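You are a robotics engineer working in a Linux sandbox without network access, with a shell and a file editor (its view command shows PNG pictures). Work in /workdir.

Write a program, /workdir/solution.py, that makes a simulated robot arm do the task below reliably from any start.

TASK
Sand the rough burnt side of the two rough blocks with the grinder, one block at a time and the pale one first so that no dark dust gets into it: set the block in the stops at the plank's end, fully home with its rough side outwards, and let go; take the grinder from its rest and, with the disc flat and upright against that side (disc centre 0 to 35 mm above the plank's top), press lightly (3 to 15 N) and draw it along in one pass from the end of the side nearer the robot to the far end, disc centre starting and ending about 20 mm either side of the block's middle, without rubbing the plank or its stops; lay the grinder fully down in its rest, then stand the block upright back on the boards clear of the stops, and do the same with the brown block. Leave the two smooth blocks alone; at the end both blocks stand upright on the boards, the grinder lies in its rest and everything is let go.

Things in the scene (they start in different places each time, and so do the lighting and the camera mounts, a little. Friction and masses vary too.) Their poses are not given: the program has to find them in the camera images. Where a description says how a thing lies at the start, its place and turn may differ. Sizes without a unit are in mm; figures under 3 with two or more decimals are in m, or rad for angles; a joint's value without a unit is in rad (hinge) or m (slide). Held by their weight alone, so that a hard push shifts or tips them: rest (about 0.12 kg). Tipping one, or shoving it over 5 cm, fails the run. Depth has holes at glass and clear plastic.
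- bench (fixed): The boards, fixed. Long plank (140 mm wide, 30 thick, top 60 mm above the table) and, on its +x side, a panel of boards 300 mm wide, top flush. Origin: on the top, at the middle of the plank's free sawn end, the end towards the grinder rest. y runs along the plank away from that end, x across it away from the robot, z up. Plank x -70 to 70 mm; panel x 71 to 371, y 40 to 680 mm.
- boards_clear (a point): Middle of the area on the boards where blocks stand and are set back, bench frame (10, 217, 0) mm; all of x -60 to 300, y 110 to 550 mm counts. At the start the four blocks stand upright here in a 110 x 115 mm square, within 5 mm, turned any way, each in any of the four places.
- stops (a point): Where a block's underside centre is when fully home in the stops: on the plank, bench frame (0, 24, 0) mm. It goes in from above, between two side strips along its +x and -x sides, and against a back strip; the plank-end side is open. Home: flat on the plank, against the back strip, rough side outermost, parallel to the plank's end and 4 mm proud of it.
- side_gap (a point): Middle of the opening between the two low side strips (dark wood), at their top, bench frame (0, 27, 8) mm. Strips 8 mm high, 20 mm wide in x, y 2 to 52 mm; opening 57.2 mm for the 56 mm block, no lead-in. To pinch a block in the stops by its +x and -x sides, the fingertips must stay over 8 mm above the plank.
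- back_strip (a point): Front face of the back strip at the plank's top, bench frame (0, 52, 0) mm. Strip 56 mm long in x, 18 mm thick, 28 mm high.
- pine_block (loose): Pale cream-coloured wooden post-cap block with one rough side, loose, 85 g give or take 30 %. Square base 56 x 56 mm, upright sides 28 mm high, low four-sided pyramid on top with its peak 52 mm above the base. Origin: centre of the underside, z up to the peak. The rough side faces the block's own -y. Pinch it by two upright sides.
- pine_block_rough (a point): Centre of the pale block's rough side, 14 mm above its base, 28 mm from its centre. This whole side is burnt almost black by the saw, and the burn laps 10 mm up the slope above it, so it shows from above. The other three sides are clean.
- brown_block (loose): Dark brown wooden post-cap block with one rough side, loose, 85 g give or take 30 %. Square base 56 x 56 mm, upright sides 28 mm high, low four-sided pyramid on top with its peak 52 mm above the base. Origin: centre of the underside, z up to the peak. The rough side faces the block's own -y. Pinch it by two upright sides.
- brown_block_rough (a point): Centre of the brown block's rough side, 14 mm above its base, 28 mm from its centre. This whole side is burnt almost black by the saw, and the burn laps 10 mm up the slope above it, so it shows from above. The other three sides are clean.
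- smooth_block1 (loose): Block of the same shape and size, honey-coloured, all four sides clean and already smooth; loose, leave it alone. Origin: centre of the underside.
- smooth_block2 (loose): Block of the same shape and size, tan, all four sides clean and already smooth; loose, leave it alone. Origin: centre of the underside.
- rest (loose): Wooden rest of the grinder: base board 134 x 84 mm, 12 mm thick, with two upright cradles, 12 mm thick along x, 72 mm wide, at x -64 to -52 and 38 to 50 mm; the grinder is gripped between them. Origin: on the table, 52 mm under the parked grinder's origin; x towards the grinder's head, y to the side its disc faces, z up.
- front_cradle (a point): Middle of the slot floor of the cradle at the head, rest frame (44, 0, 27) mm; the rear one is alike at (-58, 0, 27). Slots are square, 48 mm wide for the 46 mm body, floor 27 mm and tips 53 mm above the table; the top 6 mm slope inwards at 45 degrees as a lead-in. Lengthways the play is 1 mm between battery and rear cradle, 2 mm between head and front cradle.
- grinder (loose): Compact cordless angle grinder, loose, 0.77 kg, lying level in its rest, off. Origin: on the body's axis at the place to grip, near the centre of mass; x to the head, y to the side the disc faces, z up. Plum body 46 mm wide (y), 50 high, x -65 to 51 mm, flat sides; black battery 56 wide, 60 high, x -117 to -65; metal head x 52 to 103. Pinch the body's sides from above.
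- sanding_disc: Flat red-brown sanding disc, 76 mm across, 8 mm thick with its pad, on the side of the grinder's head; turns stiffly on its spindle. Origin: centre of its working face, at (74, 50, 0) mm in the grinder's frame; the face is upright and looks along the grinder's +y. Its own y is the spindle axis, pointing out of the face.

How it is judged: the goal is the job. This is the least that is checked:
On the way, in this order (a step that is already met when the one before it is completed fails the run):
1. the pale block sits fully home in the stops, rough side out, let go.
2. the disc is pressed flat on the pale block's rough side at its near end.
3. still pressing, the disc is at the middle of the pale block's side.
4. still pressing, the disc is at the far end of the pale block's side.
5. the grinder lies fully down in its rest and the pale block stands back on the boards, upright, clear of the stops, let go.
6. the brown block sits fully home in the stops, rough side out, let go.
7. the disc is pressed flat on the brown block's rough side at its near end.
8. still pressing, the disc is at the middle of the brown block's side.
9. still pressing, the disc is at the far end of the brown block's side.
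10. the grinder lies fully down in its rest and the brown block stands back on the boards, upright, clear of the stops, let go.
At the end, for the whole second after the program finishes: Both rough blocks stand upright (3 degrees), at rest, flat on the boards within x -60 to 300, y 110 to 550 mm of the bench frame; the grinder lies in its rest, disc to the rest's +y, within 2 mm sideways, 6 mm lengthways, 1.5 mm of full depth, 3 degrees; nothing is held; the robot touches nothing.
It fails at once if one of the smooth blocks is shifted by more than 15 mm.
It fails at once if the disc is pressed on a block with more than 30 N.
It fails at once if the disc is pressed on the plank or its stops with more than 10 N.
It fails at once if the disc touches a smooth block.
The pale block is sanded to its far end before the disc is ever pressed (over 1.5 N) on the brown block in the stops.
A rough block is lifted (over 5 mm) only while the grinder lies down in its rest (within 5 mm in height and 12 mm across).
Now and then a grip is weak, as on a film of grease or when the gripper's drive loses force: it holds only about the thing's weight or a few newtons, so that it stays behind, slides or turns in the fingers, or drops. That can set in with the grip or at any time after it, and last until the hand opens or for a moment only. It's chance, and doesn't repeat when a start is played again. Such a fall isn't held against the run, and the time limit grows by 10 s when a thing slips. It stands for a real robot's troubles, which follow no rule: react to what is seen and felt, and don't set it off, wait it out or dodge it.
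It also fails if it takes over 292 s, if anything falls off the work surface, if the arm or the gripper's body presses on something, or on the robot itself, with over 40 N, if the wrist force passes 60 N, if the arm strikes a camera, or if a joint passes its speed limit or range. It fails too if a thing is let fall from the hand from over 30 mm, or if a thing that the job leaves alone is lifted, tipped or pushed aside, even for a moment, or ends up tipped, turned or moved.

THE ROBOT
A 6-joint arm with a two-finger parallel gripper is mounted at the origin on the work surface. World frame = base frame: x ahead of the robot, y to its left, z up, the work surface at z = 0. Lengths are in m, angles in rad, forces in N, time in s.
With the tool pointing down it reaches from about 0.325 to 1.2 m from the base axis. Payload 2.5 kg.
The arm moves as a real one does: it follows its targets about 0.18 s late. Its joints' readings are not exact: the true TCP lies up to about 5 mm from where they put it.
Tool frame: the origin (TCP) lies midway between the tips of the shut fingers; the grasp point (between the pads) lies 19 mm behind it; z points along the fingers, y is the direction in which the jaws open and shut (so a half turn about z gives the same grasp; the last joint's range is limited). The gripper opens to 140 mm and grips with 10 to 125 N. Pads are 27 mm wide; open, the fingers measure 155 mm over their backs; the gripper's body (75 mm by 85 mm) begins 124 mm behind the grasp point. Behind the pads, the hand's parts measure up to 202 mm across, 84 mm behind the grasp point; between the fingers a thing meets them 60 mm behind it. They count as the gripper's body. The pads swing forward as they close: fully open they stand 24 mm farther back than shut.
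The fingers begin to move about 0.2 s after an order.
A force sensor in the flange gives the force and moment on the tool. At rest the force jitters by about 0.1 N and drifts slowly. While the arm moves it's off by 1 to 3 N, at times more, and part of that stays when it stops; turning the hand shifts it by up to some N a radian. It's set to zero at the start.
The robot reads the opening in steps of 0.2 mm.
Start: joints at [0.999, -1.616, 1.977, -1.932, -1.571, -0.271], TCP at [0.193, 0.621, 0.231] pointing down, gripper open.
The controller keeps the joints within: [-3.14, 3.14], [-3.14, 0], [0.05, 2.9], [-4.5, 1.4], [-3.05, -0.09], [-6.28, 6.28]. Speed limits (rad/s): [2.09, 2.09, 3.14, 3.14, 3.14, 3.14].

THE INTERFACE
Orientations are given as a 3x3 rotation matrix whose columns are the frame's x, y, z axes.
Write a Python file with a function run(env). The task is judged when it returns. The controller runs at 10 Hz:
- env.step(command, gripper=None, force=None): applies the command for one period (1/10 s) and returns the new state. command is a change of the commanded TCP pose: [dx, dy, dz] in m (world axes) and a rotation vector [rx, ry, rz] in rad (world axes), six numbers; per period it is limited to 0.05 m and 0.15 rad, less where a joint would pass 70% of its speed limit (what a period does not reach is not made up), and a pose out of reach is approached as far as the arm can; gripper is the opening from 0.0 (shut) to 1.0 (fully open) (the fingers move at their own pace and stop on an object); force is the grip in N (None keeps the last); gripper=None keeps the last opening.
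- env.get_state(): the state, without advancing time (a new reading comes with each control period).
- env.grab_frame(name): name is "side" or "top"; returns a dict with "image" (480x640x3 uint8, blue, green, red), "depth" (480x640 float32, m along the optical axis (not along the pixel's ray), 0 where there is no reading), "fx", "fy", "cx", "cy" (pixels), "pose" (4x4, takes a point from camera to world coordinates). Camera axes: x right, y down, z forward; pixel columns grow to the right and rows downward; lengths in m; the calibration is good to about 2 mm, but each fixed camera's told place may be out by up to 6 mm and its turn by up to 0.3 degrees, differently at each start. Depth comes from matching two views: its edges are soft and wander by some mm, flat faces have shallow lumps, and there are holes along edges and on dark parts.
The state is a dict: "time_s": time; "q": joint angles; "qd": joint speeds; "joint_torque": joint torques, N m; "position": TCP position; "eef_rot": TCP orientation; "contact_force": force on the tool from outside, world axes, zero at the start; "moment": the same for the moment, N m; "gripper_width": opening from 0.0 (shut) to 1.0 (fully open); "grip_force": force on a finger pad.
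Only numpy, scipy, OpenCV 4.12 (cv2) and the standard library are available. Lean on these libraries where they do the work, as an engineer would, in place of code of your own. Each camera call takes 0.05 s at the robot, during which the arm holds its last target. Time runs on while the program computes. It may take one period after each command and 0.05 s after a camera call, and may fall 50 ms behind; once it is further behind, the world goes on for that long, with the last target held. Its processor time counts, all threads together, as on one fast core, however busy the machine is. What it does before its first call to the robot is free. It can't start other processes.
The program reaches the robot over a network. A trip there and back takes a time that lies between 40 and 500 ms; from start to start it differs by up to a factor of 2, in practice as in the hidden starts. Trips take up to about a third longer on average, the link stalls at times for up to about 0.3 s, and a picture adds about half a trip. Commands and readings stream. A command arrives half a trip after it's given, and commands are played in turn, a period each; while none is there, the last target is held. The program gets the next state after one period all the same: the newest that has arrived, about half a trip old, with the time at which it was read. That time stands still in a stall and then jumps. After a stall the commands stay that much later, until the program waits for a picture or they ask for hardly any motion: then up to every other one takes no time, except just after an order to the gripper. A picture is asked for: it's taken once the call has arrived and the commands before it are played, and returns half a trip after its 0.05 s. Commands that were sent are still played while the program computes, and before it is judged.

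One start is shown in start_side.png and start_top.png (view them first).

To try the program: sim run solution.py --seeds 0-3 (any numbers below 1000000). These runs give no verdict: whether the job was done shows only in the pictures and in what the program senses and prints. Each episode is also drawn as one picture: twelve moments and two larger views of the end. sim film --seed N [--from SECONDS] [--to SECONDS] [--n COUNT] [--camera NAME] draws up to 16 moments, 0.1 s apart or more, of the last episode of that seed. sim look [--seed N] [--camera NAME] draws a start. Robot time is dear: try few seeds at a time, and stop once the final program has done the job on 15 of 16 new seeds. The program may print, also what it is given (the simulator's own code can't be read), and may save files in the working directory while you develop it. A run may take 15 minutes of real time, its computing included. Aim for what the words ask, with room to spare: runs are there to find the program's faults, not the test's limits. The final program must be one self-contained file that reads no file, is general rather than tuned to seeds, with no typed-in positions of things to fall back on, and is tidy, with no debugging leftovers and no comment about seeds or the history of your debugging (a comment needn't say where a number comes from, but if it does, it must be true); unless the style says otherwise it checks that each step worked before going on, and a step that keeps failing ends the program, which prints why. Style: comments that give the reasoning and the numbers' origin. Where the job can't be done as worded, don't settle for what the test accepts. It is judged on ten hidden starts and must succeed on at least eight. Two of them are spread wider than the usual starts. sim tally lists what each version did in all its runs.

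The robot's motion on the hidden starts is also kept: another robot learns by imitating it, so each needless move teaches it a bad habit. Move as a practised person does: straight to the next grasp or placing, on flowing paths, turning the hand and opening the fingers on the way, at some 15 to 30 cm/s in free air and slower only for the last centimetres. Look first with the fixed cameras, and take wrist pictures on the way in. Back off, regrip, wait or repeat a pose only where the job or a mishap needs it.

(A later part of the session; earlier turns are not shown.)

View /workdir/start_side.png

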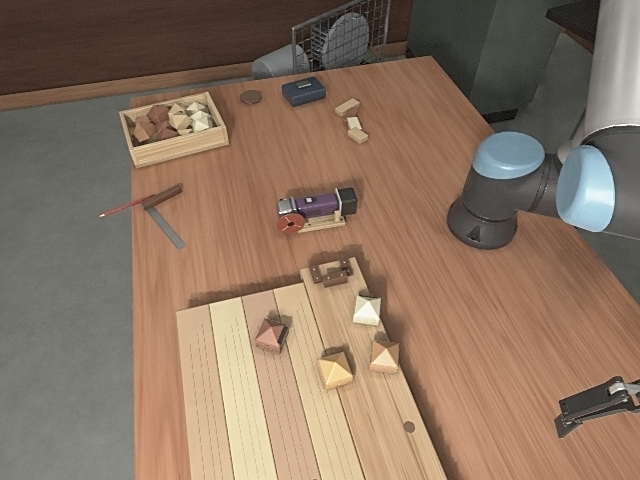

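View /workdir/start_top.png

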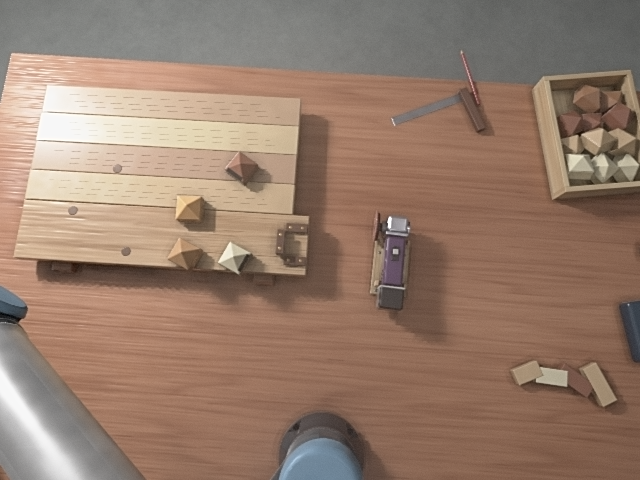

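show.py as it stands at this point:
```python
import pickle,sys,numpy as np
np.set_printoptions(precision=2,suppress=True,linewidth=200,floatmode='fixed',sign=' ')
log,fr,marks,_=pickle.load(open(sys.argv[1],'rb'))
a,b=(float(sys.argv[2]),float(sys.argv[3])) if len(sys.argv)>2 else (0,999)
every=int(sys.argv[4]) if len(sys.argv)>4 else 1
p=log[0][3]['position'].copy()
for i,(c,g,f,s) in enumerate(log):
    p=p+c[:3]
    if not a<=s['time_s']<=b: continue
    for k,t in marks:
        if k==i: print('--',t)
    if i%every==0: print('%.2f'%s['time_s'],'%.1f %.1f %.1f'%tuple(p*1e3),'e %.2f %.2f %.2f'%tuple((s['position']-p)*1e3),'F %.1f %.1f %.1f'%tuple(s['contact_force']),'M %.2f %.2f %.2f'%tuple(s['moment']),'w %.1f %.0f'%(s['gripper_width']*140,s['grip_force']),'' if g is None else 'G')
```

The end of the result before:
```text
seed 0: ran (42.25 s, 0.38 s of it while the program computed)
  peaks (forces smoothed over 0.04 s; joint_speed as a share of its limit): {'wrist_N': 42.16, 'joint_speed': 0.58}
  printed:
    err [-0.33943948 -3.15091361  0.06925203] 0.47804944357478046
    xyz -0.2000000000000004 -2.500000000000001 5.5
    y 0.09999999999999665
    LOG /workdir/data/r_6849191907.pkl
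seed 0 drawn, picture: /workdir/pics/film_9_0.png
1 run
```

```bash
cd /workdir; python3 show.py data/r_6849191907.pkl 3 42
```

View /workdir/pics/film_9_0.png

```text
3.02 533.2 260.5 123.4 e -15.96 17.84 37.88 F 5.8 -4.9 1.3 M -0.24 -0.29 -0.04 w 82.0 0 
3.12 533.2 260.5 104.1 e -6.87 8.07 47.79 F 5.7 -4.3 0.1 M -0.26 -0.28 -0.04 w 82.0 0 
3.23 533.2 260.5 91.2 e -2.26 3.08 46.96 F 5.4 -4.7 1.7 M -0.17 -0.24 -0.03 w 82.0 0 
3.33 533.2 260.5 84.7 e -0.44 1.11 36.76 F 6.0 -4.4 -0.4 M -0.13 -0.21 -0.04 w 82.0 0 
3.42 533.2 260.5 79.9 e -0.11 0.37 25.66 F 4.6 -3.7 -0.5 M -0.13 -0.19 -0.04 w 82.0 0 
3.52 533.2 260.5 75.0 e -0.09 0.10 18.84 F 5.5 -2.9 -1.1 M -0.09 -0.17 -0.04 w 82.0 0 
3.62 533.2 260.5 72.0 e -0.08 0.01 14.07 F 4.8 -4.2 -1.3 M -0.14 -0.18 -0.04 w 82.0 0 
3.73 533.2 260.5 72.0 e -0.03 -0.00 8.23 F 4.6 -3.5 -0.5 M -0.12 -0.18 -0.04 w 82.0 0 
3.83 533.2 260.5 72.0 e -0.06 -0.02 3.78 F 5.5 -3.8 -0.2 M -0.12 -0.19 -0.04 w 82.0 0 
3.92 533.2 260.5 72.0 e -0.11 -0.04 1.34 F 4.7 -3.2 -0.2 M -0.10 -0.16 -0.04 w 82.0 0 
-- close
4.03 533.2 260.5 72.0 e -0.06 -0.03 0.43 F 4.7 -2.9 0.2 M -0.09 -0.16 -0.05 w 82.0 0 G
4.12 533.2 260.5 72.0 e -0.03 -0.03 0.13 F 4.8 -3.1 0.3 M -0.10 -0.17 -0.04 w 82.0 0 
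4.22 533.2 260.5 72.0 e -0.01 -0.02 0.04 F 4.9 -3.0 0.3 M -0.09 -0.16 -0.04 w 82.0 0 
4.33 533.2 260.5 72.0 e -0.00 -0.01 0.02 F 4.8 -2.9 -0.1 M -0.09 -0.17 -0.04 w 65.9 0 
4.42 533.2 260.5 72.0 e 0.39 0.05 0.38 F 5.2 -3.4 4.2 M -0.21 -0.39 -0.04 w 53.8 42 
4.53 533.2 260.5 72.0 e 0.39 0.03 0.35 F 4.8 -3.3 4.2 M -0.21 -0.18 -0.04 w 53.8 42 
4.62 533.2 260.5 72.0 e 0.42 0.04 0.37 F 4.6 -3.5 4.1 M -0.20 -0.17 -0.03 w 53.8 42 
4.72 533.2 260.5 72.0 e 0.41 0.04 0.36 F 4.9 -3.4 4.1 M -0.20 -0.17 -0.04 w 53.8 42 
4.83 533.2 260.5 72.0 e 0.40 0.03 0.35 F 4.6 -3.4 4.1 M -0.19 -0.17 -0.04 w 53.8 42 
4.92 533.2 260.5 72.0 e 0.40 0.03 0.36 F 4.7 -3.5 4.1 M -0.20 -0.16 -0.04 w 53.8 42 
5.03 533.2 260.5 72.0 e 0.40 0.03 0.36 F 4.6 -3.4 4.1 M -0.20 -0.17 -0.04 w 53.8 42 
5.12 533.2 260.5 72.0 e 0.38 0.05 0.35 F 4.5 -3.5 4.1 M -0.19 -0.17 -0.04 w 53.8 42 
5.22 533.2 260.5 72.0 e 0.43 0.03 0.39 F 4.7 -3.3 4.1 M -0.20 -0.16 -0.04 w 53.8 42 
5.33 533.2 260.5 72.0 e 0.40 0.05 0.37 F 4.8 -3.5 4.1 M -0.20 -0.16 -0.04 w 53.8 42 
-- carry
5.42 533.2 260.5 75.4 e 0.39 0.03 -3.05 F 4.7 -3.5 4.2 M -0.20 -0.17 -0.04 w 53.8 42 
5.53 533.2 260.5 85.6 e 0.36 0.04 -13.17 F 5.4 -3.4 0.7 M -0.09 -0.37 -0.04 w 53.8 42 
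5.62 533.2 260.5 102.6 e -0.17 -0.05 -29.11 F 4.5 -3.0 -2.3 M -0.11 -0.16 -0.04 w 53.8 41 
5.72 533.2 260.3 121.4 e -0.30 0.05 -42.80 F 6.2 -4.1 -2.0 M -0.12 -0.21 -0.05 w 53.8 41 
5.83 533.6 254.9 134.0 e -0.60 5.45 -44.61 F 5.2 -3.8 -2.5 M -0.11 -0.18 -0.04 w 53.8 41 
5.92 534.5 241.4 141.3 e -1.28 18.92 -36.63 F 5.8 -3.1 -0.7 M -0.05 -0.18 -0.04 w 53.8 41 
6.03 536.0 220.4 143.4 e -2.30 37.64 -23.41 F 4.7 -1.5 -0.4 M 0.07 -0.16 -0.04 w 53.8 41 
6.12 537.9 193.7 143.0 e -3.59 56.87 -11.35 F 4.8 -1.6 -0.8 M 0.08 -0.16 -0.04 w 53.8 41 
6.22 539.8 166.2 142.6 e -4.42 70.20 -3.93 F 3.8 -3.0 -0.6 M 0.08 -0.14 -0.04 w 53.8 41 
6.33 541.7 139.4 142.2 e -4.76 76.35 -0.57 F 3.6 -2.1 0.3 M 0.05 -0.16 -0.04 w 53.8 41 
6.42 543.4 113.9 141.8 e -4.74 77.22 0.59 F 2.8 -1.4 -1.7 M -0.00 -0.13 -0.03 w 53.8 41 
6.53 545.3 87.7 141.4 e -4.68 77.22 0.98 F 2.7 -2.9 -1.7 M -0.06 -0.14 -0.03 w 53.8 41 
6.62 547.2 60.2 141.0 e -4.77 78.57 1.13 F 1.9 -0.6 -0.9 M -0.02 -0.08 -0.02 w 53.8 41 
6.72 549.0 34.1 140.5 e -4.78 78.65 1.21 F 2.4 -0.1 -0.7 M 0.03 -0.06 -0.01 w 53.8 41 
6.83 550.4 14.5 137.1 e -4.29 71.78 4.19 F 2.0 -0.0 -1.1 M 0.01 -0.04 -0.01 w 53.8 41 
6.92 551.2 2.1 128.7 e -3.28 57.72 12.14 F -1.4 0.5 -0.1 M -0.06 -0.01 -0.00 w 53.8 41 
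7.03 551.5 -2.1 115.1 e -1.96 38.29 24.13 F -0.9 -1.4 -0.9 M -0.16 0.01 0.01 w 53.8 41 
7.12 551.5 -2.2 98.6 e -0.78 19.96 35.91 F -2.1 0.0 1.3 M -0.16 0.05 0.00 w 53.8 41 
7.22 551.5 -2.2 88.4 e -0.04 8.41 37.06 F -1.5 -0.4 -0.4 M -0.16 0.04 0.01 w 53.8 41 
7.33 551.5 -2.2 85.0 e 0.16 2.98 27.56 F -1.4 -0.2 -1.2 M -0.09 0.05 0.01 w 53.8 41 
7.42 551.5 -2.2 85.0 e 0.02 1.00 14.84 F -2.5 0.5 -2.0 M -0.02 0.05 -0.00 w 53.8 41 
7.53 551.5 -2.2 85.0 e -0.20 0.40 6.24 F -1.4 0.9 -1.5 M 0.02 0.05 0.00 w 53.8 41 
7.62 551.5 -2.2 85.0 e -0.25 0.17 2.11 F -1.7 0.9 -2.0 M 0.03 0.04 0.00 w 53.8 41 
7.72 551.5 -2.2 85.0 e -0.17 0.06 0.66 F -1.8 0.9 -1.5 M 0.03 0.04 -0.01 w 53.8 41 
7.83 551.5 -2.2 85.0 e -0.10 0.05 0.18 F -1.5 0.9 -1.3 M 0.03 0.04 0.00 w 53.8 41 
7.92 551.5 -2.2 85.0 e -0.08 0.02 0.01 F -1.3 1.0 -1.0 M 0.03 0.04 -0.00 w 53.8 41 
8.03 551.5 -2.2 85.0 e -0.08 0.01 -0.06 F -1.3 0.7 -1.0 M 0.04 0.04 0.00 w 53.8 41 
8.12 551.5 -2.2 85.0 e -0.08 0.01 -0.08 F -1.4 0.9 -1.0 M 0.04 0.04 -0.01 w 53.8 41 
-- onstrip
8.68 552.5 -0.4 84.6 e -1.00 -1.71 0.36 F -1.4 0.9 -1.1 M 0.03 0.04 -0.01 w 53.8 41 
8.78 554.7 3.9 83.5 e -3.23 -5.89 1.46 F -1.2 0.8 -1.0 M 0.02 0.05 -0.00 w 53.8 41 
8.88 555.6 5.6 83.0 e -3.72 -6.93 1.72 F -1.9 0.5 -1.2 M -0.02 0.07 -0.00 w 53.8 41 
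8.98 555.6 5.6 83.0 e -2.53 -4.72 1.17 F -2.4 -0.4 -0.5 M 0.00 0.07 0.01 w 53.8 41 
9.08 555.6 5.6 83.0 e -1.25 -2.26 0.51 F -3.1 -0.5 -1.0 M 0.03 0.07 0.02 w 53.8 41 
9.18 555.6 5.6 83.0 e -0.55 -0.83 0.12 F -2.4 -0.1 -0.9 M 0.02 0.06 0.01 w 53.8 41 
9.28 555.6 5.6 83.0 e -0.27 -0.27 -0.03 F -2.3 -0.2 -0.6 M 0.02 0.08 0.01 w 53.8 41 
9.38 555.6 5.6 83.0 e -0.13 -0.10 -0.06 F -2.0 0.1 -0.9 M 0.01 0.07 0.01 w 53.8 41 
9.45 555.6 5.6 83.0 e -0.13 -0.01 -0.09 F -2.3 -0.1 -0.9 M 0.01 0.08 0.01 w 53.8 41 
9.58 555.6 5.6 83.0 e -0.09 0.01 -0.07 F -2.3 -0.2 -0.9 M -0.00 0.07 0.02 w 53.8 41 
9.68 555.6 5.6 83.0 e -0.08 0.03 -0.09 F -2.2 -0.2 -0.9 M 0.00 0.07 0.01 w 53.8 41 
9.78 555.6 5.6 82.8 e -0.11 0.02 0.14 F -2.3 -0.3 -1.0 M -0.00 0.07 0.01 w 53.8 41 
9.88 555.6 5.6 82.5 e -0.06 0.03 0.44 F -2.2 -0.4 -1.0 M -0.00 0.08 0.01 w 53.8 41 
9.98 555.6 5.6 82.3 e -0.06 0.02 0.59 F -2.4 -0.3 -0.8 M -0.01 0.07 0.01 w 53.8 41 
10.08 555.6 5.6 82.0 e -0.09 0.04 0.62 F -2.3 0.0 -0.8 M -0.00 0.08 0.01 w 53.8 41 
10.18 555.6 5.6 81.8 e -0.07 0.01 0.66 F -2.1 -0.0 -0.8 M 0.00 0.07 0.01 w 53.8 41 
10.28 555.6 5.6 81.5 e -0.09 0.03 0.65 F -1.9 -0.2 -0.8 M -0.01 0.07 0.01 w 53.8 41 
10.38 555.6 5.6 81.3 e -0.10 0.03 0.66 F -2.3 -0.2 -0.7 M -0.00 0.06 0.01 w 53.8 41 
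10.48 555.6 5.6 81.0 e -0.09 0.02 0.66 F -1.9 0.1 -0.7 M 0.02 0.07 0.01 w 53.8 41 
10.58 555.6 5.6 80.8 e -0.08 0.02 0.66 F -2.1 0.0 -0.7 M 0.01 0.06 0.00 w 53.8 41 
10.68 555.6 5.6 80.5 e -0.09 0.01 0.66 F -1.7 0.1 -0.5 M 0.01 0.06 0.01 w 53.8 41 
10.78 555.6 5.6 80.3 e -0.07 0.00 0.68 F -2.2 -0.1 -0.4 M 0.01 0.07 0.01 w 53.8 41 
10.88 555.6 5.6 80.0 e -0.04 0.01 0.71 F -2.7 0.2 2.0 M 0.05 0.18 0.00 w 53.8 42 
10.98 555.6 5.6 79.8 e 0.11 -0.05 0.85 F -2.9 0.3 4.2 M 0.11 0.31 0.01 w 53.8 42 
11.08 555.6 5.6 79.5 e 0.32 -0.09 1.07 F -3.8 0.3 6.8 M 0.17 0.49 0.01 w 53.8 42 
11.18 555.6 5.6 79.5 e 0.48 -0.17 0.99 F -5.1 0.7 10.1 M 0.25 0.81 0.02 w 53.8 42 
11.28 555.6 5.6 79.5 e 0.65 -0.19 0.94 F -6.2 0.6 13.0 M 0.30 1.06 0.02 w 53.8 43 
11.38 555.6 5.6 79.5 e 0.76 -0.23 0.93 F -7.0 0.9 14.4 M 0.34 1.23 0.03 w 53.8 43 
11.48 555.6 5.6 79.5 e 0.76 -0.27 0.88 F -7.7 1.1 15.4 M 0.39 1.49 0.02 w 53.8 43 
11.58 555.6 5.6 79.5 e 0.77 -0.26 0.89 F -6.9 0.9 14.8 M 0.37 1.31 0.02 w 53.8 43 
11.68 555.6 5.6 79.5 e 0.79 -0.24 0.89 F -7.3 1.2 15.5 M 0.38 1.41 0.03 w 53.8 43 
11.78 555.6 5.6 79.5 e 0.77 -0.24 0.87 F -7.1 1.0 15.4 M 0.38 1.42 0.02 w 53.8 43 
11.88 555.6 5.6 79.5 e 0.80 -0.25 0.90 F -7.5 1.0 15.4 M 0.37 1.41 0.02 w 53.8 43 
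-- slide
11.98 555.4 5.7 79.5 e 1.00 -0.26 0.90 F -7.2 1.1 15.5 M 0.38 1.42 0.02 w 53.8 43 
12.08 555.2 5.7 79.5 e 1.19 -0.29 0.89 F -7.3 1.0 15.4 M 0.37 1.37 0.02 w 53.8 43 
12.18 555.0 5.7 79.5 e 1.35 -0.32 0.91 F -5.7 0.9 13.8 M 0.31 0.87 0.02 w 53.8 43 
12.28 554.8 5.7 79.5 e 1.49 -0.36 0.91 F -3.5 0.5 11.3 M 0.16 0.05 0.01 w 53.8 42 
12.38 554.6 5.7 79.5 e 1.62 -0.39 0.93 F -0.9 0.3 8.8 M -0.02 -0.87 -0.00 w 53.8 42 
12.48 554.4 5.8 79.5 e 1.68 -0.39 0.92 F -0.2 0.2 8.5 M 0.00 -1.02 -0.00 w 53.8 42 
12.58 554.2 5.8 79.5 e 1.70 -0.37 0.93 F 0.1 0.4 8.3 M 0.03 -1.04 0.00 w 53.8 42 
12.68 554.0 5.8 79.5 e 1.69 -0.36 0.92 F 0.0 0.3 8.2 M 0.03 -1.05 0.00 w 53.8 42 
12.78 553.9 5.8 79.5 e 1.69 -0.37 0.92 F 0.2 0.5 8.4 M 0.04 -1.07 -0.00 w 53.8 42 
12.88 553.7 5.8 79.5 e 1.70 -0.36 0.92 F 0.3 0.5 8.4 M 0.04 -1.07 0.00 w 53.8 42 
12.98 553.5 5.9 79.5 e 1.71 -0.36 0.93 F 0.4 0.2 8.5 M 0.03 -1.08 -0.01 w 53.8 42 
13.08 553.3 5.9 79.5 e 1.69 -0.36 0.92 F 0.8 0.3 8.5 M 0.04 -1.09 0.00 w 53.8 42 
13.18 553.1 5.9 79.5 e 1.69 -0.34 0.92 F 0.6 0.4 8.3 M 0.04 -1.09 -0.00 w 53.8 42 
13.28 552.9 5.9 79.5 e 1.70 -0.37 0.92 F 0.5 -0.2 8.1 M 0.02 -1.09 0.00 w 53.8 42 
13.38 552.7 5.9 79.5 e 1.69 -0.37 0.92 F 0.4 0.1 8.0 M 0.02 -1.09 0.00 w 53.8 42 
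13.48 552.5 5.9 79.5 e 1.68 -0.36 0.91 F -0.1 0.4 8.0 M 0.03 -1.07 0.00 w 53.8 42 
13.58 552.5 5.9 79.5 e 1.49 -0.35 0.92 F 0.2 0.3 8.1 M 0.02 -1.07 0.01 w 53.8 42 
13.68 552.5 5.9 79.5 e 1.27 -0.32 0.90 F 0.3 0.1 7.8 M 0.00 -1.07 0.01 w 53.8 42 
13.78 552.5 5.9 79.5 e 1.13 -0.29 0.88 F 0.4 0.2 7.7 M 0.01 -1.07 0.00 w 53.8 42 
13.88 552.5 5.9 79.5 e 1.08 -0.30 0.87 F 0.3 0.1 7.5 M 0.03 -1.00 -0.00 w 53.8 42 
13.98 552.5 5.9 79.5 e 1.07 -0.29 0.88 F 0.5 0.1 7.6 M 0.01 -1.12 0.00 w 53.8 42 
14.08 552.5 5.9 79.5 e 1.03 -0.28 0.85 F 0.5 0.1 7.5 M 0.01 -1.15 -0.00 w 53.8 42 
14.18 552.5 5.9 79.5 e 1.06 -0.28 0.88 F 0.6 0.1 7.5 M 0.01 -1.15 0.00 w 53.8 42 
14.28 552.5 5.9 79.5 e 1.04 -0.28 0.86 F 0.4 0.2 7.4 M 0.01 -1.14 0.01 w 53.8 42 
-- down
14.38 552.5 5.9 79.0 e 1.05 -0.28 1.36 F 0.4 0.1 7.3 M 0.01 -1.15 0.00 w 53.8 42 
14.48 552.5 5.9 78.5 e 1.07 -0.30 1.87 F 0.2 0.2 7.9 M 0.02 -1.07 0.00 w 53.8 42 
14.58 552.5 5.9 78.0 e 1.11 -0.31 2.26 F -2.2 0.6 12.3 M 0.16 -0.28 0.02 w 53.8 42 
14.68 552.5 5.9 77.5 e 1.23 -0.37 2.61 F -6.7 1.4 20.3 M 0.44 1.14 0.04 w 53.8 43 
14.78 552.5 5.9 77.5 e 1.32 -0.42 2.39 F -12.0 2.3 29.7 M 0.77 2.86 0.06 w 53.8 44 
14.88 552.5 5.9 77.5 e 1.67 -0.54 2.33 F -10.6 1.3 33.4 M 0.55 2.18 0.01 w 53.8 44 
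14.98 552.5 5.9 77.5 e 1.92 -0.63 2.29 F -13.6 2.3 38.1 M 0.78 3.23 0.01 w 53.8 45 
15.08 552.5 5.9 77.5 e 1.98 -0.65 2.27 F -14.8 2.6 39.9 M 0.85 3.59 0.01 w 53.8 45 
15.18 552.5 5.9 77.5 e 2.14 -0.66 2.31 F -10.9 1.8 36.2 M 0.60 2.26 -0.00 w 53.8 44 
15.28 552.5 5.9 77.5 e 2.21 -0.70 2.34 F -11.3 1.8 37.3 M 0.66 2.44 0.00 w 53.8 44 
15.38 552.5 5.9 77.5 e 2.21 -0.69 2.32 F -11.6 1.7 37.2 M 0.66 2.47 0.00 w 53.8 44 
15.48 552.5 5.9 77.5 e 2.19 -0.68 2.32 F -11.6 1.8 37.4 M 0.66 2.48 0.00 w 53.8 44 
-- back
15.58 552.5 6.2 77.5 e 2.15 -0.98 2.31 F -11.4 1.8 37.4 M 0.65 2.47 0.00 w 53.8 44 
15.68 552.5 6.5 77.5 e 2.15 -1.28 2.33 F -11.2 1.7 37.4 M 0.62 2.49 -0.00 w 53.8 44 
15.78 552.5 6.8 77.5 e 2.13 -1.49 2.34 F -11.5 0.9 37.3 M 0.33 2.56 -0.02 w 53.8 44 
15.88 552.6 7.1 77.5 e 2.07 -1.68 2.32 F -11.9 -1.0 37.0 M -0.36 2.68 -0.07 w 53.8 44 
15.98 552.6 7.4 77.5 e 2.06 -1.88 2.32 F -12.3 -2.9 36.7 M -1.18 2.81 -0.13 w 53.8 44 
16.08 552.6 7.4 77.5 e 2.15 -1.73 2.38 F -10.8 -4.6 35.0 M -1.69 2.29 -0.12 w 53.8 44 
16.18 552.6 7.4 77.5 e 2.18 -1.61 2.38 F -11.7 -7.0 35.0 M -2.59 2.54 -0.19 w 53.8 44 
16.28 552.6 7.4 77.5 e 2.30 -1.40 2.41 F -9.8 -6.2 33.4 M -2.37 1.82 -0.12 w 53.8 44 
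16.38 552.6 7.4 77.5 e 2.34 -1.34 2.40 F -7.5 -4.7 31.8 M -1.80 1.02 -0.07 w 53.8 44 
16.48 552.6 7.4 77.5 e 2.41 -1.27 2.42 F -8.0 -5.5 32.2 M -2.05 1.28 -0.09 w 53.8 44 
16.58 552.6 7.4 77.5 e 2.41 -1.27 2.42 F -8.1 -5.4 32.3 M -2.08 1.29 -0.09 w 53.8 44 
16.68 552.6 7.4 77.5 e 2.38 -1.28 2.40 F -8.2 -5.4 32.0 M -2.08 1.28 -0.09 w 53.8 44 
16.78 552.6 7.4 77.5 e 2.41 -1.29 2.42 F -8.1 -5.6 32.2 M -2.08 1.28 -0.09 w 53.8 44 
-- unpush
16.88 552.5 6.4 77.5 e 2.48 -0.27 2.41 F -7.9 -5.5 32.2 M -2.09 1.28 -0.09 w 53.8 44 
16.98 552.5 6.4 77.5 e 2.47 -0.26 2.40 F -7.9 -5.4 32.4 M -2.08 1.28 -0.08 w 53.8 44 
17.08 552.5 6.4 77.5 e 2.46 -0.42 2.39 F -7.5 -3.3 32.7 M -1.34 1.13 -0.04 w 53.8 44 
17.18 552.5 6.4 77.5 e 2.47 -0.60 2.41 F -7.3 0.1 32.8 M -0.09 0.94 0.05 w 53.8 44 
17.28 552.5 6.4 77.5 e 2.45 -0.65 2.38 F -6.9 1.6 33.0 M 0.42 0.85 0.08 w 53.8 44 
17.38 552.5 6.4 77.5 e 2.44 -0.67 2.37 F -6.7 1.8 33.0 M 0.60 0.81 0.10 w 53.8 44 
17.48 552.5 6.4 77.5 e 2.45 -0.68 2.39 F -6.9 2.0 32.8 M 0.65 0.79 0.10 w 53.8 44 
-- open
17.58 552.5 6.4 77.5 e 2.44 -0.68 2.37 F -6.9 2.0 33.0 M 0.66 0.79 0.10 w 53.8 44 G
17.68 552.5 6.4 77.5 e 2.44 -0.67 2.39 F -7.0 2.1 32.9 M 0.66 0.79 0.10 w 53.8 44 
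17.78 552.5 6.4 77.5 e 2.45 -0.68 2.39 F -6.8 2.0 32.9 M 0.67 0.79 0.10 w 53.8 44 
17.88 552.5 6.4 77.5 e 1.94 -0.54 1.91 F -2.1 0.3 -1.1 M -0.02 0.14 0.01 w 59.7 0 
17.98 552.5 6.4 77.5 e 0.10 -0.02 0.17 F -1.8 0.1 0.2 M 0.01 0.06 0.01 w 81.4 0 
18.08 552.5 6.4 77.5 e -0.00 -0.00 0.02 F -1.2 0.1 0.3 M 0.01 0.04 0.00 w 82.0 0 
18.18 552.5 6.4 77.5 e -0.00 -0.01 0.00 F -1.1 0.0 0.4 M 0.01 0.04 -0.00 w 82.0 0 
18.28 552.5 6.4 77.5 e -0.01 -0.00 -0.00 F -1.1 0.1 0.3 M 0.01 0.04 0.01 w 82.0 0 
18.38 552.5 6.4 77.5 e 0.01 -0.01 0.00 F -1.1 0.4 0.4 M 0.01 0.04 -0.00 w 82.0 0 
18.48 552.5 6.4 77.5 e -0.01 0.00 -0.01 F -1.3 -0.0 0.4 M 0.01 0.04 0.01 w 82.0 0 
-- togrinder
18.58 552.5 6.4 81.0 e -0.02 0.01 -3.47 F -1.2 -0.1 0.5 M 0.01 0.04 0.00 w 82.0 0 
18.68 552.5 6.4 91.2 e -0.02 -0.01 -13.75 F -1.3 0.1 0.5 M 0.01 0.04 0.01 w 82.0 0 
18.78 552.5 6.4 108.4 e -0.09 0.00 -30.29 F -1.3 0.5 0.1 M 0.02 0.04 0.01 w 82.0 0 
18.88 552.5 6.4 128.1 e -0.20 0.07 -46.65 F -1.0 0.1 -1.1 M -0.01 0.03 0.01 w 82.0 0 
18.98 552.1 1.9 141.3 e 0.20 4.57 -51.30 F -2.1 0.0 -2.3 M 0.01 0.06 0.01 w 82.0 0 
19.08 551.0 -10.8 148.7 e 1.44 17.27 -44.77 F -2.5 0.4 -1.9 M 0.02 0.05 0.00 w 82.0 0 
19.18 549.4 -30.8 150.6 e 3.39 36.21 -30.27 F -3.3 0.6 -0.1 M 0.07 0.06 0.01 w 82.0 0 
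19.28 547.1 -57.1 149.4 e 5.39 58.08 -15.12 F -2.8 1.4 -0.8 M 0.14 0.04 0.00 w 82.0 0 
19.38 544.8 -84.2 148.1 e 6.86 74.75 -4.53 F -1.8 1.6 -0.5 M 0.18 0.03 0.01 w 82.0 0 
19.48 542.8 -108.6 146.9 e 7.55 81.96 0.99 F -1.9 1.3 0.2 M 0.16 0.03 0.01 w 82.0 0 
19.58 540.9 -131.3 145.8 e 7.68 82.02 3.03 F 0.4 1.5 -0.7 M 0.10 -0.02 0.01 w 82.0 0 
19.68 539.0 -153.6 144.7 e 7.45 79.33 3.58 F 0.1 0.9 -1.0 M 0.00 -0.02 -0.00 w 82.0 0 
19.78 537.1 -176.1 143.6 e 7.25 77.46 3.70 F 1.5 -0.4 -0.7 M -0.03 -0.06 -0.01 w 82.0 0 
19.88 535.0 -200.1 142.4 e 7.26 77.98 3.82 F 1.3 -1.2 -1.0 M -0.03 -0.10 -0.02 w 82.0 0 
19.98 532.8 -226.8 141.1 e 7.54 81.93 4.02 F 3.9 -2.0 -0.1 M -0.03 -0.14 -0.02 w 82.0 0 
20.08 530.6 -253.1 139.7 e 7.85 85.42 4.28 F 4.1 -1.4 -2.1 M -0.02 -0.15 -0.03 w 82.0 0 
20.18 528.9 -272.8 135.6 e 7.52 81.19 7.21 F 4.7 -3.1 -0.0 M -0.06 -0.18 -0.04 w 82.0 0 
20.28 527.8 -285.2 126.7 e 6.47 68.12 14.89 F 5.2 -4.4 0.7 M -0.11 -0.19 -0.05 w 82.0 0 
20.38 527.5 -289.4 112.8 e 4.76 47.43 27.06 F 6.7 -5.1 -0.1 M -0.24 -0.23 -0.06 w 82.0 0 
20.48 527.5 -289.4 92.7 e 2.93 26.64 43.30 F 5.8 -6.2 0.6 M -0.30 -0.24 -0.07 w 82.0 0 
20.58 527.5 -289.4 72.0 e 1.59 12.13 56.27 F 7.0 -6.2 0.9 M -0.31 -0.22 -0.07 w 82.0 0 
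20.68 527.5 -289.4 58.2 e 0.92 4.29 57.60 F 6.8 -7.0 -0.1 M -0.31 -0.21 -0.07 w 82.0 0 
20.78 527.5 -289.4 51.1 e 0.60 1.20 47.53 F 4.9 -6.9 0.5 M -0.24 -0.22 -0.07 w 82.0 0 
20.88 527.5 -289.4 46.1 e 0.33 0.27 34.24 F 6.1 -6.4 -0.8 M -0.22 -0.20 -0.06 w 82.0 0 
20.98 527.5 -289.4 41.1 e 0.04 0.11 24.46 F 6.0 -7.0 -0.3 M -0.20 -0.21 -0.07 w 82.0 0 
< truncated lines 186-196 >
...M -0.19 -0.23 -0.07 w 82.0 0 
22.08 527.5 -289.4 38.0 e 0.01 0.01 -0.01 F 6.5 -5.5 -0.4 M -0.19 -0.23 -0.07 w 76.1 0 
22.18 527.5 -289.4 38.0 e -0.01 0.01 -0.01 F 6.6 -5.4 -0.5 M -0.19 -0.24 -0.07 w 51.3 0 
22.28 527.5 -289.4 38.0 e 0.41 -0.47 0.53 F 5.9 -5.5 7.2 M -0.10 -0.02 -0.08 w 43.1 100 
22.38 527.5 -289.4 38.0 e 0.41 -0.45 0.52 F 5.9 -5.6 7.2 M -0.11 -0.02 -0.09 w 43.1 100 
22.48 527.5 -289.4 38.0 e 0.42 -0.46 0.52 F 5.9 -5.7 7.2 M -0.11 -0.02 -0.09 w 43.1 100 
22.58 527.5 -289.4 38.0 e 0.43 -0.46 0.54 F 5.9 -5.4 7.1 M -0.10 -0.02 -0.08 w 43.1 100 
22.68 527.5 -289.4 38.0 e 0.42 -0.48 0.55 F 6.0 -5.4 7.1 M -0.11 -0.01 -0.09 w 43.1 100 
22.78 527.5 -289.4 38.0 e 0.42 -0.47 0.54 F 6.0 -5.5 7.0 M -0.11 -0.02 -0.09 w 43.1 100 
22.88 527.5 -289.4 38.0 e 0.41 -0.47 0.53 F 5.8 -5.5 7.1 M -0.11 -0.01 -0.09 w 43.1 100 
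22.98 527.5 -289.4 38.0 e 0.42 -0.46 0.54 F 5.9 -5.5 7.2 M -0.10 -0.02 -0.09 w 43.1 100 
23.08 527.5 -289.4 38.0 e 0.41 -0.46 0.54 F 5.8 -5.4 7.0 M -0.11 -0.01 -0.09 w 43.1 100 
-- carry
23.68 527.5 -289.4 41.5 e 0.41 -0.47 -2.92 F 5.8 -5.5 7.4 M -0.11 -0.01 -0.09 w 43.1 100 
23.78 527.5 -289.4 51.8 e 0.38 -0.42 -13.15 F 8.1 -6.8 -0.1 M -0.61 -0.63 -0.07 w 43.1 99 
23.88 527.5 -289.4 68.6 e -0.44 0.41 -29.16 F 6.4 -5.9 -9.4 M -0.27 -0.16 -0.04 w 43.1 99 
23.98 527.3 -288.8 82.5 e -0.42 -0.05 -37.59 F 6.7 -6.6 -9.5 M -0.38 -0.19 -0.08 w 43.1 99 
24.08 524.7 -281.6 90.2 e 2.22 -7.28 -34.13 F 6.2 -6.2 -8.9 M -0.26 -0.17 -0.05 w 43.1 99 
24.18 519.2 -266.1 92.2 e 7.79 -22.52 -22.70 F 6.8 -7.3 -6.5 M -0.44 -0.25 -0.06 w 43.1 99 
24.28 511.3 -243.8 91.3 e 14.65 -41.55 -10.69 F 7.5 -7.7 -6.2 M -0.56 -0.28 -0.07 w 43.1 99 
24.38 502.1 -217.7 90.4 e 20.87 -58.93 -3.06 F 6.2 -8.4 -6.4 M -0.61 -0.28 -0.07 w 43.1 99 
24.48 492.8 -191.6 89.4 e 24.64 -69.40 0.55 F 6.0 -8.3 -7.0 M -0.53 -0.25 -0.07 w 43.1 99 
24.58 483.6 -165.5 88.4 e 26.49 -74.19 1.96 F 6.7 -7.6 -5.7 M -0.41 -0.22 -0.07 w 43.1 99 
24.68 474.3 -139.3 87.5 e 27.19 -75.88 2.46 F 5.7 -6.3 -6.7 M -0.30 -0.18 -0.07 w 43.1 99 
24.78 465.0 -113.2 86.5 e 27.45 -76.39 2.63 F 5.4 -7.2 -6.7 M -0.27 -0.17 -0.08 w 43.1 99 
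24.88 457.0 -90.5 85.5 e 26.28 -73.06 2.70 F 6.2 -7.1 -7.2 M -0.29 -0.14 -0.08 w 43.1 99 
24.98 452.3 -75.0 80.6 e 21.82 -62.65 6.67 F 6.3 -8.5 -7.2 M -0.22 -0.16 -0.09 w 43.1 99 
25.08 451.2 -68.1 73.2 e 14.21 -44.93 12.95 F 6.6 -6.1 -8.3 M -0.03 -0.07 -0.09 w 43.1 99 
25.18 451.2 -66.7 70.0 e 7.10 -25.93 13.46 F 5.4 -7.1 -7.6 M 0.07 -0.00 -0.08 w 43.1 99 
25.28 451.2 -66.7 70.0 e 2.66 -11.94 8.48 F 6.2 -7.1 -6.6 M 0.06 -0.05 -0.09 w 43.1 99 
25.38 451.2 -66.7 70.0 e 0.54 -4.47 3.64 F 6.4 -7.3 -7.8 M -0.07 -0.12 -0.09 w 43.1 99 
25.48 451.2 -66.7 70.0 e -0.30 -1.30 0.94 F 6.5 -7.7 -7.0 M -0.19 -0.14 -0.08 w 43.1 99 
25.58 451.2 -66.7 70.0 e -0.48 -0.22 -0.03 F 6.9 -8.3 -7.1 M -0.26 -0.17 -0.09 w 43.1 99 
25.68 451.2 -66.7 70.0 e -0.56 0.16 -0.39 F 6.4 -8.2 -6.7 M -0.28 -0.17 -0.08 w 43.1 99 
25.78 451.2 -66.7 70.0 e -0.55 0.26 -0.48 F 6.6 -8.1 -6.2 M -0.29 -0.17 -0.09 w 43.1 99 
25.88 451.2 -66.7 70.0 e -0.55 0.28 -0.51 F 6.5 -8.3 -6.4 M -0.28 -0.16 -0.09 w 43.1 99 
25.98 451.2 -66.7 70.0 e -0.54 0.31 -0.51 F 6.5 -8.3 -6.1 M -0.29 -0.17 -0.08 w 43.1 99 
-- press
26.53 451.3 -66.4 70.0 e -0.59 0.03 -0.54 F 6.6 -8.4 -6.2 M -0.29 -0.17 -0.09 w 43.1 99 
26.63 451.3 -66.1 70.0 e -0.61 -0.26 -0.53 F 6.5 -8.3 -6.5 M -0.30 -0.16 -0.09 w 43.1 99 
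26.73 451.3 -65.8 70.0 e -0.62 -0.43 -0.53 F 6.5 -8.6 -6.4 M -0.30 -0.16 -0.08 w 43.1 99 
26.83 451.3 -65.5 70.0 e -0.62 -0.52 -0.53 F 6.5 -8.6 -6.3 M -0.31 -0.17 -0.09 w 43.1 99 
26.92 451.4 -65.2 70.0 e -0.65 -0.58 -0.53 F 6.5 -8.7 -6.6 M -0.31 -0.16 -0.08 w 43.1 99 
26.92 451.4 -64.9 70.0 e -0.68 -0.88 -0.53 F 6.5 -8.7 -6.6 M -0.31 -0.16 -0.08 w 43.1 99 
27.13 451.4 -64.6 70.0 e -0.66 -0.56 -0.55 F 6.7 -8.6 -6.9 M -0.29 -0.17 -0.09 w 43.1 99 
27.23 451.5 -64.3 70.0 e -0.65 -0.69 -0.52 F 6.6 -8.2 -7.1 M -0.29 -0.17 -0.09 w 43.1 99 
27.33 451.5 -64.0 70.0 e -0.66 -0.85 -0.52 F 6.8 -8.3 -7.2 M -0.30 -0.17 -0.09 w 43.1 99 
27.43 451.5 -63.7 70.0 e -0.68 -0.92 -0.53 F 7.0 -8.3 -6.8 M -0.30 -0.18 -0.10 w 43.1 99 
27.53 451.5 -63.4 70.0 e -0.69 -0.94 -0.54 F 6.9 -8.2 -6.7 M -0.29 -0.17 -0.09 w 43.1 99 
27.63 451.6 -63.1 70.0 e -0.68 -0.95 -0.54 F 6.6 -8.0 -6.9 M -0.29 -0.16 -0.08 w 43.1 99 
27.73 451.6 -62.8 70.0 e -0.69 -0.97 -0.54 F 6.5 -8.2 -7.1 M -0.29 -0.17 -0.09 w 43.1 99 
27.83 451.6 -62.5 70.0 e -0.67 -0.99 -0.53 F 6.1 -8.3 -7.2 M -0.36 -0.16 -0.11 w 43.1 99 
27.93 451.7 -62.2 70.0 e -0.68 -0.98 -0.52 F 5.9 -8.6 -7.0 M -0.38 -0.13 -0.10 w 43.1 99 
28.03 451.7 -61.9 70.0 e -0.67 -1.00 -0.53 F 6.0 -8.4 -6.6 M -0.38 -0.12 -0.10 w 43.1 99 
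28.13 451.7 -61.6 70.0 e -0.69 -0.99 -0.53 F 6.0 -8.2 -6.9 M -0.38 -0.12 -0.11 w 43.1 99 
28.23 451.7 -61.3 70.0 e -0.66 -1.00 -0.51 F 6.0 -8.6 -7.4 M -0.39 -0.12 -0.10 w 43.1 99 
28.33 451.8 -61.0 70.0 e -0.69 -0.98 -0.54 F 6.3 -8.4 -7.1 M -0.39 -0.13 -0.11 w 43.1 99 
28.43 451.8 -60.7 70.0 e -0.69 -0.98 -0.53 F 6.2 -8.5 -7.2 M -0.39 -0.13 -0.11 w 43.1 99 
28.53 451.8 -60.4 70.0 e -0.68 -0.99 -0.53 F 6.6 -8.6 -7.0 M -0.39 -0.14 -0.11 w 43.1 99 
28.63 451.9 -60.1 70.0 e -0.68 -1.01 -0.52 F 6.8 -8.5 -7.2 M -0.38 -0.14 -0.10 w 43.1 99 
28.73 451.9 -59.8 70.0 e -0.68 -0.99 -0.52 F 6.8 -8.1 -7.4 M -0.38 -0.15 -0.11 w 43.1 99 
28.83 451.9 -59.5 70.0 e -0.67 -1.01 -0.51 F 6.6 -8.0 -7.4 M -0.37 -0.14 -0.11 w 43.1 99 
28.93 451.9 -59.2 70.0 e -0.68 -1.01 -0.53 F 6.6 -8.2 -7.2 M -0.38 -0.14 -0.11 w 43.1 99 
29.03 452.0 -58.9 70.0 e -0.69 -1.04 -0.52 F 6.0 -9.6 -7.0 M -0.84 0.02 -0.21 w 43.1 99 
29.13 452.0 -58.6 70.0 e -0.72 -1.21 -0.49 F 5.2 -12.1 -6.9 M -1.61 0.28 -0.34 w 43.1 99 
29.23 452.0 -58.6 70.0 e -0.70 -1.07 -0.45 F 4.5 -14.2 -7.3 M -2.36 0.55 -0.46 w 43.1 99 
29.33 452.0 -58.6 70.0 e -0.65 -0.95 -0.39 F 3.7 -16.4 -7.0 M -3.12 0.81 -0.60 w 43.1 100 
29.43 452.0 -58.6 70.0 e -0.65 -0.81 -0.37 F 3.0 -18.6 -7.1 M -3.87 1.07 -0.73 w 43.1 100 
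29.53 452.0 -58.6 70.0 e -0.65 -0.72 -0.34 F 2.3 -19.8 -7.5 M -4.38 1.26 -0.82 w 43.1 100 
29.63 452.0 -58.6 70.0 e -0.65 -0.68 -0.33 F 2.2 -20.6 -7.5 M -4.57 1.33 -0.85 w 43.1 100 
29.73 452.0 -58.6 70.0 e -0.64 -0.67 -0.32 F 2.2 -20.7 -7.3 M -4.64 1.36 -0.86 w 43.1 100 
29.83 452.0 -58.6 70.0 e -0.65 -0.68 -0.31 F 2.0 -20.7 -7.5 M -4.65 1.38 -0.87 w 43.1 100 
29.93 452.0 -58.6 70.0 e -0.64 -0.67 -0.31 F 2.2 -20.7 -7.4 M -4.66 1.37 -0.86 w 43.1 100 
30.03 452.0 -58.6 70.0 e -0.64 -0.66 -0.31 F 2.0 -20.7 -7.4 M -4.67 1.39 -0.87 w 43.1 100 
30.13 452.0 -58.6 70.0 e -0.65 -0.68 -0.32 F 2.0 -20.8 -7.5 M -4.67 1.37 -0.87 w 43.1 100 
-- draw
30.15 453.0 -58.7 70.0 e -1.61 -0.56 -0.33 F 2.0 -20.9 -7.3 M -4.67 1.38 -0.87 w 43.1 100 
30.33 454.8 -58.9 70.0 e -3.43 -0.39 -0.32 F 1.9 -20.7 -7.2 M -4.66 1.38 -0.87 w 43.1 100 
30.43 456.7 -59.1 70.0 e -5.33 -0.22 -0.31 F 2.1 -20.9 -7.3 M -4.66 1.38 -0.87 w 43.1 100 
30.53 458.6 -59.3 70.0 e -7.02 -0.06 -0.32 F 2.1 -20.9 -7.1 M -4.68 1.39 -0.87 w 43.1 100 
30.63 460.5 -59.4 70.0 e -8.10 0.06 -0.33 F 1.7 -20.9 -7.5 M -4.69 1.40 -0.87 w 43.1 100 
30.73 462.4 -59.6 70.0 e -8.58 0.09 -0.32 F 1.5 -20.2 -6.9 M -4.67 1.39 -0.84 w 43.1 100 
30.83 464.3 -59.8 70.0 e -8.74 0.09 -0.31 F 2.4 -20.2 -6.6 M -4.65 1.36 -0.83 w 43.1 100 
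30.93 466.2 -60.0 70.0 e -8.81 0.12 -0.33 F 1.4 -20.5 -6.8 M -4.66 1.38 -0.81 w 43.1 100 
31.03 468.1 -60.2 70.0 e -8.83 0.11 -0.32 F 1.8 -20.9 -7.5 M -4.68 1.36 -0.80 w 43.1 100 
31.13 470.0 -60.4 70.0 e -8.84 0.11 -0.33 F 2.1 -20.7 -7.0 M -4.65 1.34 -0.78 w 43.1 100 
31.23 471.9 -60.5 70.0 e -8.84 0.11 -0.33 F 2.5 -20.2 -7.8 M -4.67 1.35 -0.77 w 43.1 100 
31.33 473.8 -60.7 70.0 e -8.85 0.12 -0.34 F 2.2 -20.5 -7.1 M -4.66 1.36 -0.76 w 43.1 100 
31.43 475.7 -60.9 70.0 e -8.84 0.10 -0.32 F 1.9 -20.7 -7.3 M -4.64 1.37 -0.75 w 43.1 100 
31.53 477.6 -61.1 70.0 e -8.86 0.11 -0.34 F 1.8 -20.1 -6.9 M -4.63 1.37 -0.74 w 43.1 100 
31.63 479.5 -61.3 70.0 e -8.85 0.11 -0.33 F 1.5 -20.2 -6.8 M -4.63 1.37 -0.73 w 43.1 100 
31.73 481.4 -61.5 70.0 e -8.84 0.11 -0.34 F 2.0 -20.1 -6.8 M -4.62 1.36 -0.72 w 43.1 100 
31.83 483.3 -61.6 70.0 e -8.85 0.12 -0.34 F 2.2 -19.8 -7.2 M -4.60 1.33 -0.72 w 43.1 100 
31.93 485.2 -61.8 70.0 e -8.87 0.12 -0.36 F 2.1 -20.4 -7.5 M -4.60 1.33 -0.71 w 43.1 100 
32.03 487.1 -62.0 70.0 e -8.84 0.10 -0.33 F 2.2 -19.9 -6.9 M -4.57 1.33 -0.70 w 43.1 100 
32.13 489.0 -62.2 70.0 e -8.86 0.12 -0.35 F 2.0 -20.2 -7.0 M -4.57 1.32 -0.70 w 43.1 100 
32.23 490.9 -62.4 70.0 e -8.77 0.12 -0.34 F 1.6 -20.0 -7.5 M -4.54 1.34 -0.68 w 43.1 100 
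32.33 491.8 -62.5 70.0 e -7.84 0.03 -0.36 F 1.6 -20.0 -7.4 M -4.52 1.32 -0.68 w 43.1 100 
32.43 491.8 -62.5 70.0 e -5.95 -0.15 -0.38 F 1.9 -20.0 -7.7 M -4.51 1.31 -0.67 w 43.1 100 
32.53 491.8 -62.5 70.0 e -4.04 -0.34 -0.36 F 1.9 -20.1 -7.8 M -4.51 1.30 -0.67 w 43.1 100 
32.63 491.8 -62.5 70.0 e -2.39 -0.49 -0.37 F 2.2 -20.9 -7.2 M -4.49 1.27 -0.66 w 43.1 100 
32.73 491.8 -62.5 70.0 e -1.33 -0.60 -0.35 F 2.2 -20.0 -6.9 M -4.45 1.25 -0.65 w 43.1 100 
32.83 491.8 -62.5 70.0 e -0.90 -0.64 -0.36 F 1.5 -20.2 -6.6 M -4.48 1.29 -0.65 w 43.1 100 
32.93 491.8 -62.5 70.0 e -0.75 -0.65 -0.37 F 1.3 -20.3 -6.4 M -4.48 1.30 -0.65 w 43.1 100 
33.03 491.8 -62.5 70.0 e -0.71 -0.62 -0.38 F 1.3 -20.3 -6.5 M -4.48 1.31 -0.64 w 43.1 100 
33.13 491.8 -62.5 70.0 e -0.69 -0.66 -0.37 F 1.5 -20.0 -6.5 M -4.48 1.31 -0.66 w 43.1 100 
-- return
33.73 491.5 -65.5 70.5 e -0.40 2.40 -0.85 F 1.2 -20.1 -6.2 M -4.48 1.32 -0.65 w 43.1 100 
33.83 491.0 -74.7 71.8 e 0.13 11.46 -2.15 F 2.0 -19.1 -6.6 M -4.16 1.16 -0.62 w 43.1 100 
33.92 491.3 -90.1 73.4 e -0.15 26.15 -3.66 F 6.0 -6.6 -6.2 M 0.10 -0.23 -0.03 w 42.9 100 
34.02 494.0 -111.6 74.5 e -3.21 43.24 -4.18 F 5.8 -6.8 -6.6 M 0.01 -0.15 -0.08 w 42.9 100 
34.12 498.8 -137.3 75.0 e -8.03 59.04 -3.51 F 6.0 -5.9 -7.0 M 0.04 -0.08 -0.08 w 42.9 100 
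34.23 503.7 -163.2 75.5 e -11.60 69.31 -2.80 F 5.8 -6.7 -7.6 M -0.01 -0.05 -0.08 w 42.9 100 
34.33 508.6 -189.1 76.0 e -13.41 74.45 -2.30 F 6.4 -6.7 -8.6 M -0.12 -0.10 -0.08 w 42.9 100 
34.42 513.5 -214.9 76.5 e -13.97 76.44 -2.03 F 5.4 -7.8 -7.4 M -0.22 -0.13 -0.08 w 42.9 100 
34.52 518.3 -240.6 77.1 e -14.14 76.96 -1.93 F 6.2 -5.2 -6.9 M -0.21 -0.16 -0.08 w 42.9 100 
34.62 522.3 -262.0 77.5 e -13.33 72.61 -1.78 F 5.5 -6.4 -6.8 M -0.24 -0.18 -0.08 w 42.9 100 
34.73 525.2 -277.2 77.8 e -11.38 62.18 -1.54 F 6.8 -6.9 -6.8 M -0.35 -0.19 -0.07 w 42.9 100 
34.83 526.9 -286.3 78.0 e -8.65 47.38 -1.24 F 6.4 -6.0 -7.2 M -0.46 -0.21 -0.07 w 42.9 100 
34.92 527.5 -289.4 78.0 e -5.61 30.42 -0.96 F 6.7 -6.9 -7.7 M -0.52 -0.23 -0.08 w 42.9 100 
35.02 527.5 -289.4 78.0 e -3.04 15.70 -0.74 F 6.3 -7.0 -8.4 M -0.52 -0.20 -0.07 w 42.9 100 
35.12 527.5 -289.4 78.0 e -1.50 6.78 -0.58 F 7.0 -7.2 -7.7 M -0.47 -0.21 -0.07 w 42.9 100 
35.23 527.5 -289.4 78.0 e -0.83 2.68 -0.61 F 6.1 -6.6 -7.3 M -0.36 -0.18 -0.06 w 42.9 100 
35.33 527.5 -289.4 78.0 e -0.58 1.22 -0.60 F 5.8 -6.2 -7.1 M -0.27 -0.15 -0.06 w 42.9 100 
35.42 527.5 -289.4 78.0 e -0.52 0.70 -0.61 F 6.1 -6.5 -7.4 M -0.25 -0.17 -0.07 w 42.9 100 
35.52 527.5 -289.4 78.0 e -0.48 0.53 -0.60 F 6.1 -6.3 -7.3 M -0.24 -0.16 -0.07 w 42.9 100 
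-- lower
36.08 527.5 -289.4 76.2 e -0.47 0.45 1.17 F 6.0 -6.3 -7.2 M -0.24 -0.16 -0.07 w 42.9 100 
36.18 527.5 -289.4 73.4 e -0.45 0.43 3.94 F 6.0 -6.3 -7.2 M -0.24 -0.15 -0.07 w 42.9 100 
36.28 527.5 -289.4 70.6 e -0.41 0.41 5.98 F 6.0 -6.2 -7.4 M -0.23 -0.17 -0.06 w 42.9 100 
36.38 527.5 -289.4 67.8 e -0.40 0.39 7.00 F 5.6 -6.4 -7.4 M -0.25 -0.15 -0.07 w 42.9 100 
36.48 527.5 -289.4 65.0 e -0.43 0.41 7.32 F 6.4 -5.8 -7.2 M -0.23 -0.16 -0.07 w 42.9 100 
36.58 527.5 -289.4 62.2 e -0.46 0.44 7.47 F 6.4 -5.9 -6.3 M -0.22 -0.16 -0.07 w 42.9 100 
36.68 527.5 -289.4 59.4 e -0.45 0.43 7.63 F 6.0 -6.1 -7.2 M -0.23 -0.16 -0.06 w 42.9 100 
36.78 527.5 -289.4 56.6 e -0.45 0.45 7.69 F 6.1 -6.0 -6.8 M -0.23 -0.17 -0.07 w 42.9 100 
36.88 527.5 -289.4 53.8 e -0.45 0.44 7.72 F 6.5 -5.6 -6.5 M -0.22 -0.18 -0.07 w 42.9 100 
36.98 527.5 -289.4 51.0 e -0.45 0.46 7.73 F 6.9 -5.9 -6.7 M -0.23 -0.17 -0.08 w 42.9 100 
37.08 527.5 -289.4 48.2 e -0.46 0.43 7.75 F 6.2 -6.5 -6.7 M -0.23 -0.16 -0.05 w 42.9 100 
37.18 527.5 -289.4 45.4 e -0.46 0.44 7.74 F 6.4 -6.6 -6.5 M -0.24 -0.17 -0.05 w 42.9 100 
37.28 527.5 -289.4 42.6 e -0.45 0.44 7.75 F 6.5 -6.9 -7.0 M -0.25 -0.17 -0.04 w 42.9 100 
37.38 527.5 -289.4 39.8 e -0.47 0.45 7.74 F 6.7 -7.0 -6.5 M -0.25 -0.18 -0.04 w 42.9 100 
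37.48 527.5 -289.4 38.0 e -0.46 0.43 6.73 F 6.4 -6.9 -6.8 M -0.24 -0.18 -0.04 w 42.9 100 
37.58 527.5 -289.4 38.0 e -0.46 0.46 3.94 F 6.5 -6.6 -7.3 M -0.25 -0.17 -0.04 w 42.9 100 
37.68 527.5 -289.4 38.0 e -0.48 0.47 1.57 F 5.7 -6.6 -6.9 M -0.25 -0.15 -0.03 w 42.9 100 
37.78 527.5 -289.4 38.0 e -0.20 0.20 0.60 F 3.9 -5.0 5.9 M 0.34 0.47 -0.08 w 42.9 101 
37.88 527.5 -289.4 38.0 e 0.14 -0.14 0.55 F 2.7 -3.8 10.8 M 0.76 0.82 -0.10 w 43.1 102 
37.98 527.5 -289.4 38.0 e 0.23 -0.24 0.52 F 2.8 -3.6 11.8 M 0.86 0.92 -0.09 w 43.1 102 
38.08 527.5 -289.4 38.0 e 0.28 -0.29 0.52 F 2.5 -3.3 12.2 M 0.90 0.96 -0.09 w 43.1 102 
38.18 527.5 -289.4 38.0 e 0.30 -0.31 0.54 F 2.6 -3.4 12.2 M 0.91 0.96 -0.10 w 43.1 102 
38.28 527.5 -289.4 38.0 e 0.29 -0.31 0.52 F 2.7 -3.3 12.3 M 0.93 0.97 -0.10 w 43.1 102 
-- open
38.38 527.5 -289.4 38.0 e 0.30 -0.31 0.53 F 2.8 -3.5 12.4 M 0.93 0.98 -0.10 w 43.1 102 G
38.48 527.5 -289.4 38.0 e 0.29 -0.31 0.54 F 2.7 -3.2 12.3 M 0.92 0.98 -0.09 w 43.1 102 
38.58 527.5 -289.4 38.0 e 0.30 -0.31 0.53 F 2.6 -3.4 12.6 M 0.93 0.99 -0.09 w 43.1 102 
38.68 527.5 -289.4 38.0 e 0.01 0.00 0.08 F 6.4 -5.6 0.0 M -0.18 -0.22 -0.07 w 59.1 0 
38.78 527.5 -289.4 38.0 e -0.00 -0.00 0.00 F 6.4 -5.8 0.1 M -0.19 -0.23 -0.07 w 81.2 0 
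38.88 527.5 -289.4 38.0 e -0.02 -0.01 -0.01 F 6.2 -5.9 -0.0 M -0.19 -0.22 -0.07 w 82.0 0 
38.98 527.5 -289.4 38.0 e -0.00 0.01 -0.01 F 6.5 -5.7 0.1 M -0.20 -0.23 -0.07 w 82.0 0 
39.08 527.5 -289.4 38.0 e -0.01 0.01 -0.02 F 6.5 -5.8 -0.0 M -0.19 -0.23 -0.07 w 82.0 0 
39.18 527.5 -289.4 38.0 e 0.00 -0.01 -0.00 F 6.3 -5.8 0.0 M -0.20 -0.23 -0.07 w 82.0 0 
39.28 527.5 -289.4 38.0 e -0.01 -0.03 0.02 F 6.1 -5.7 0.1 M -0.19 -0.23 -0.07 w 82.0 0 
39.38 527.5 -289.4 41.1 e -0.00 -0.02 -3.12 F 6.5 -5.8 -0.1 M -0.19 -0.23 -0.07 w 82.0 0 
39.48 527.5 -289.4 50.5 e -0.03 0.02 -12.46 F 6.2 -5.7 -0.3 M -0.20 -0.22 -0.07 w 82.0 0 
39.58 527.5 -289.4 66.1 e -0.09 0.08 -26.79 F 6.3 -5.6 -0.9 M -0.19 -0.23 -0.07 w 82.0 0 
39.68 527.5 -289.4 88.0 e -0.16 0.13 -43.84 F 6.3 -5.4 -0.8 M -0.18 -0.21 -0.06 w 82.0 0 
39.78 527.5 -289.4 109.9 e -0.14 0.08 -55.66 F 6.0 -6.8 -1.9 M -0.21 -0.24 -0.08 w 82.0 0 
39.88 527.5 -289.4 125.5 e -0.03 -0.01 -55.50 F 6.9 -6.6 -1.4 M -0.20 -0.24 -0.07 w 82.0 0 
39.98 527.5 -289.4 134.9 e 0.24 -0.26 -45.32 F 6.3 -5.3 -0.9 M -0.20 -0.24 -0.08 w 82.0 0 
40.08 527.5 -289.4 138.0 e 0.42 -0.44 -29.69 F 5.4 -6.7 -0.5 M -0.22 -0.21 -0.07 w 82.0 0 
40.18 527.5 -289.4 138.0 e 0.42 -0.42 -15.21 F 6.8 -5.8 0.3 M -0.20 -0.23 -0.07 w 82.0 0 
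40.28 527.5 -289.4 138.0 e 0.33 -0.32 -6.29 F 6.2 -5.5 0.8 M -0.20 -0.21 -0.06 w 82.0 0 
40.38 527.5 -289.4 138.0 e 0.20 -0.23 -2.18 F 6.5 -5.7 -0.1 M -0.19 -0.24 -0.07 w 82.0 0
```

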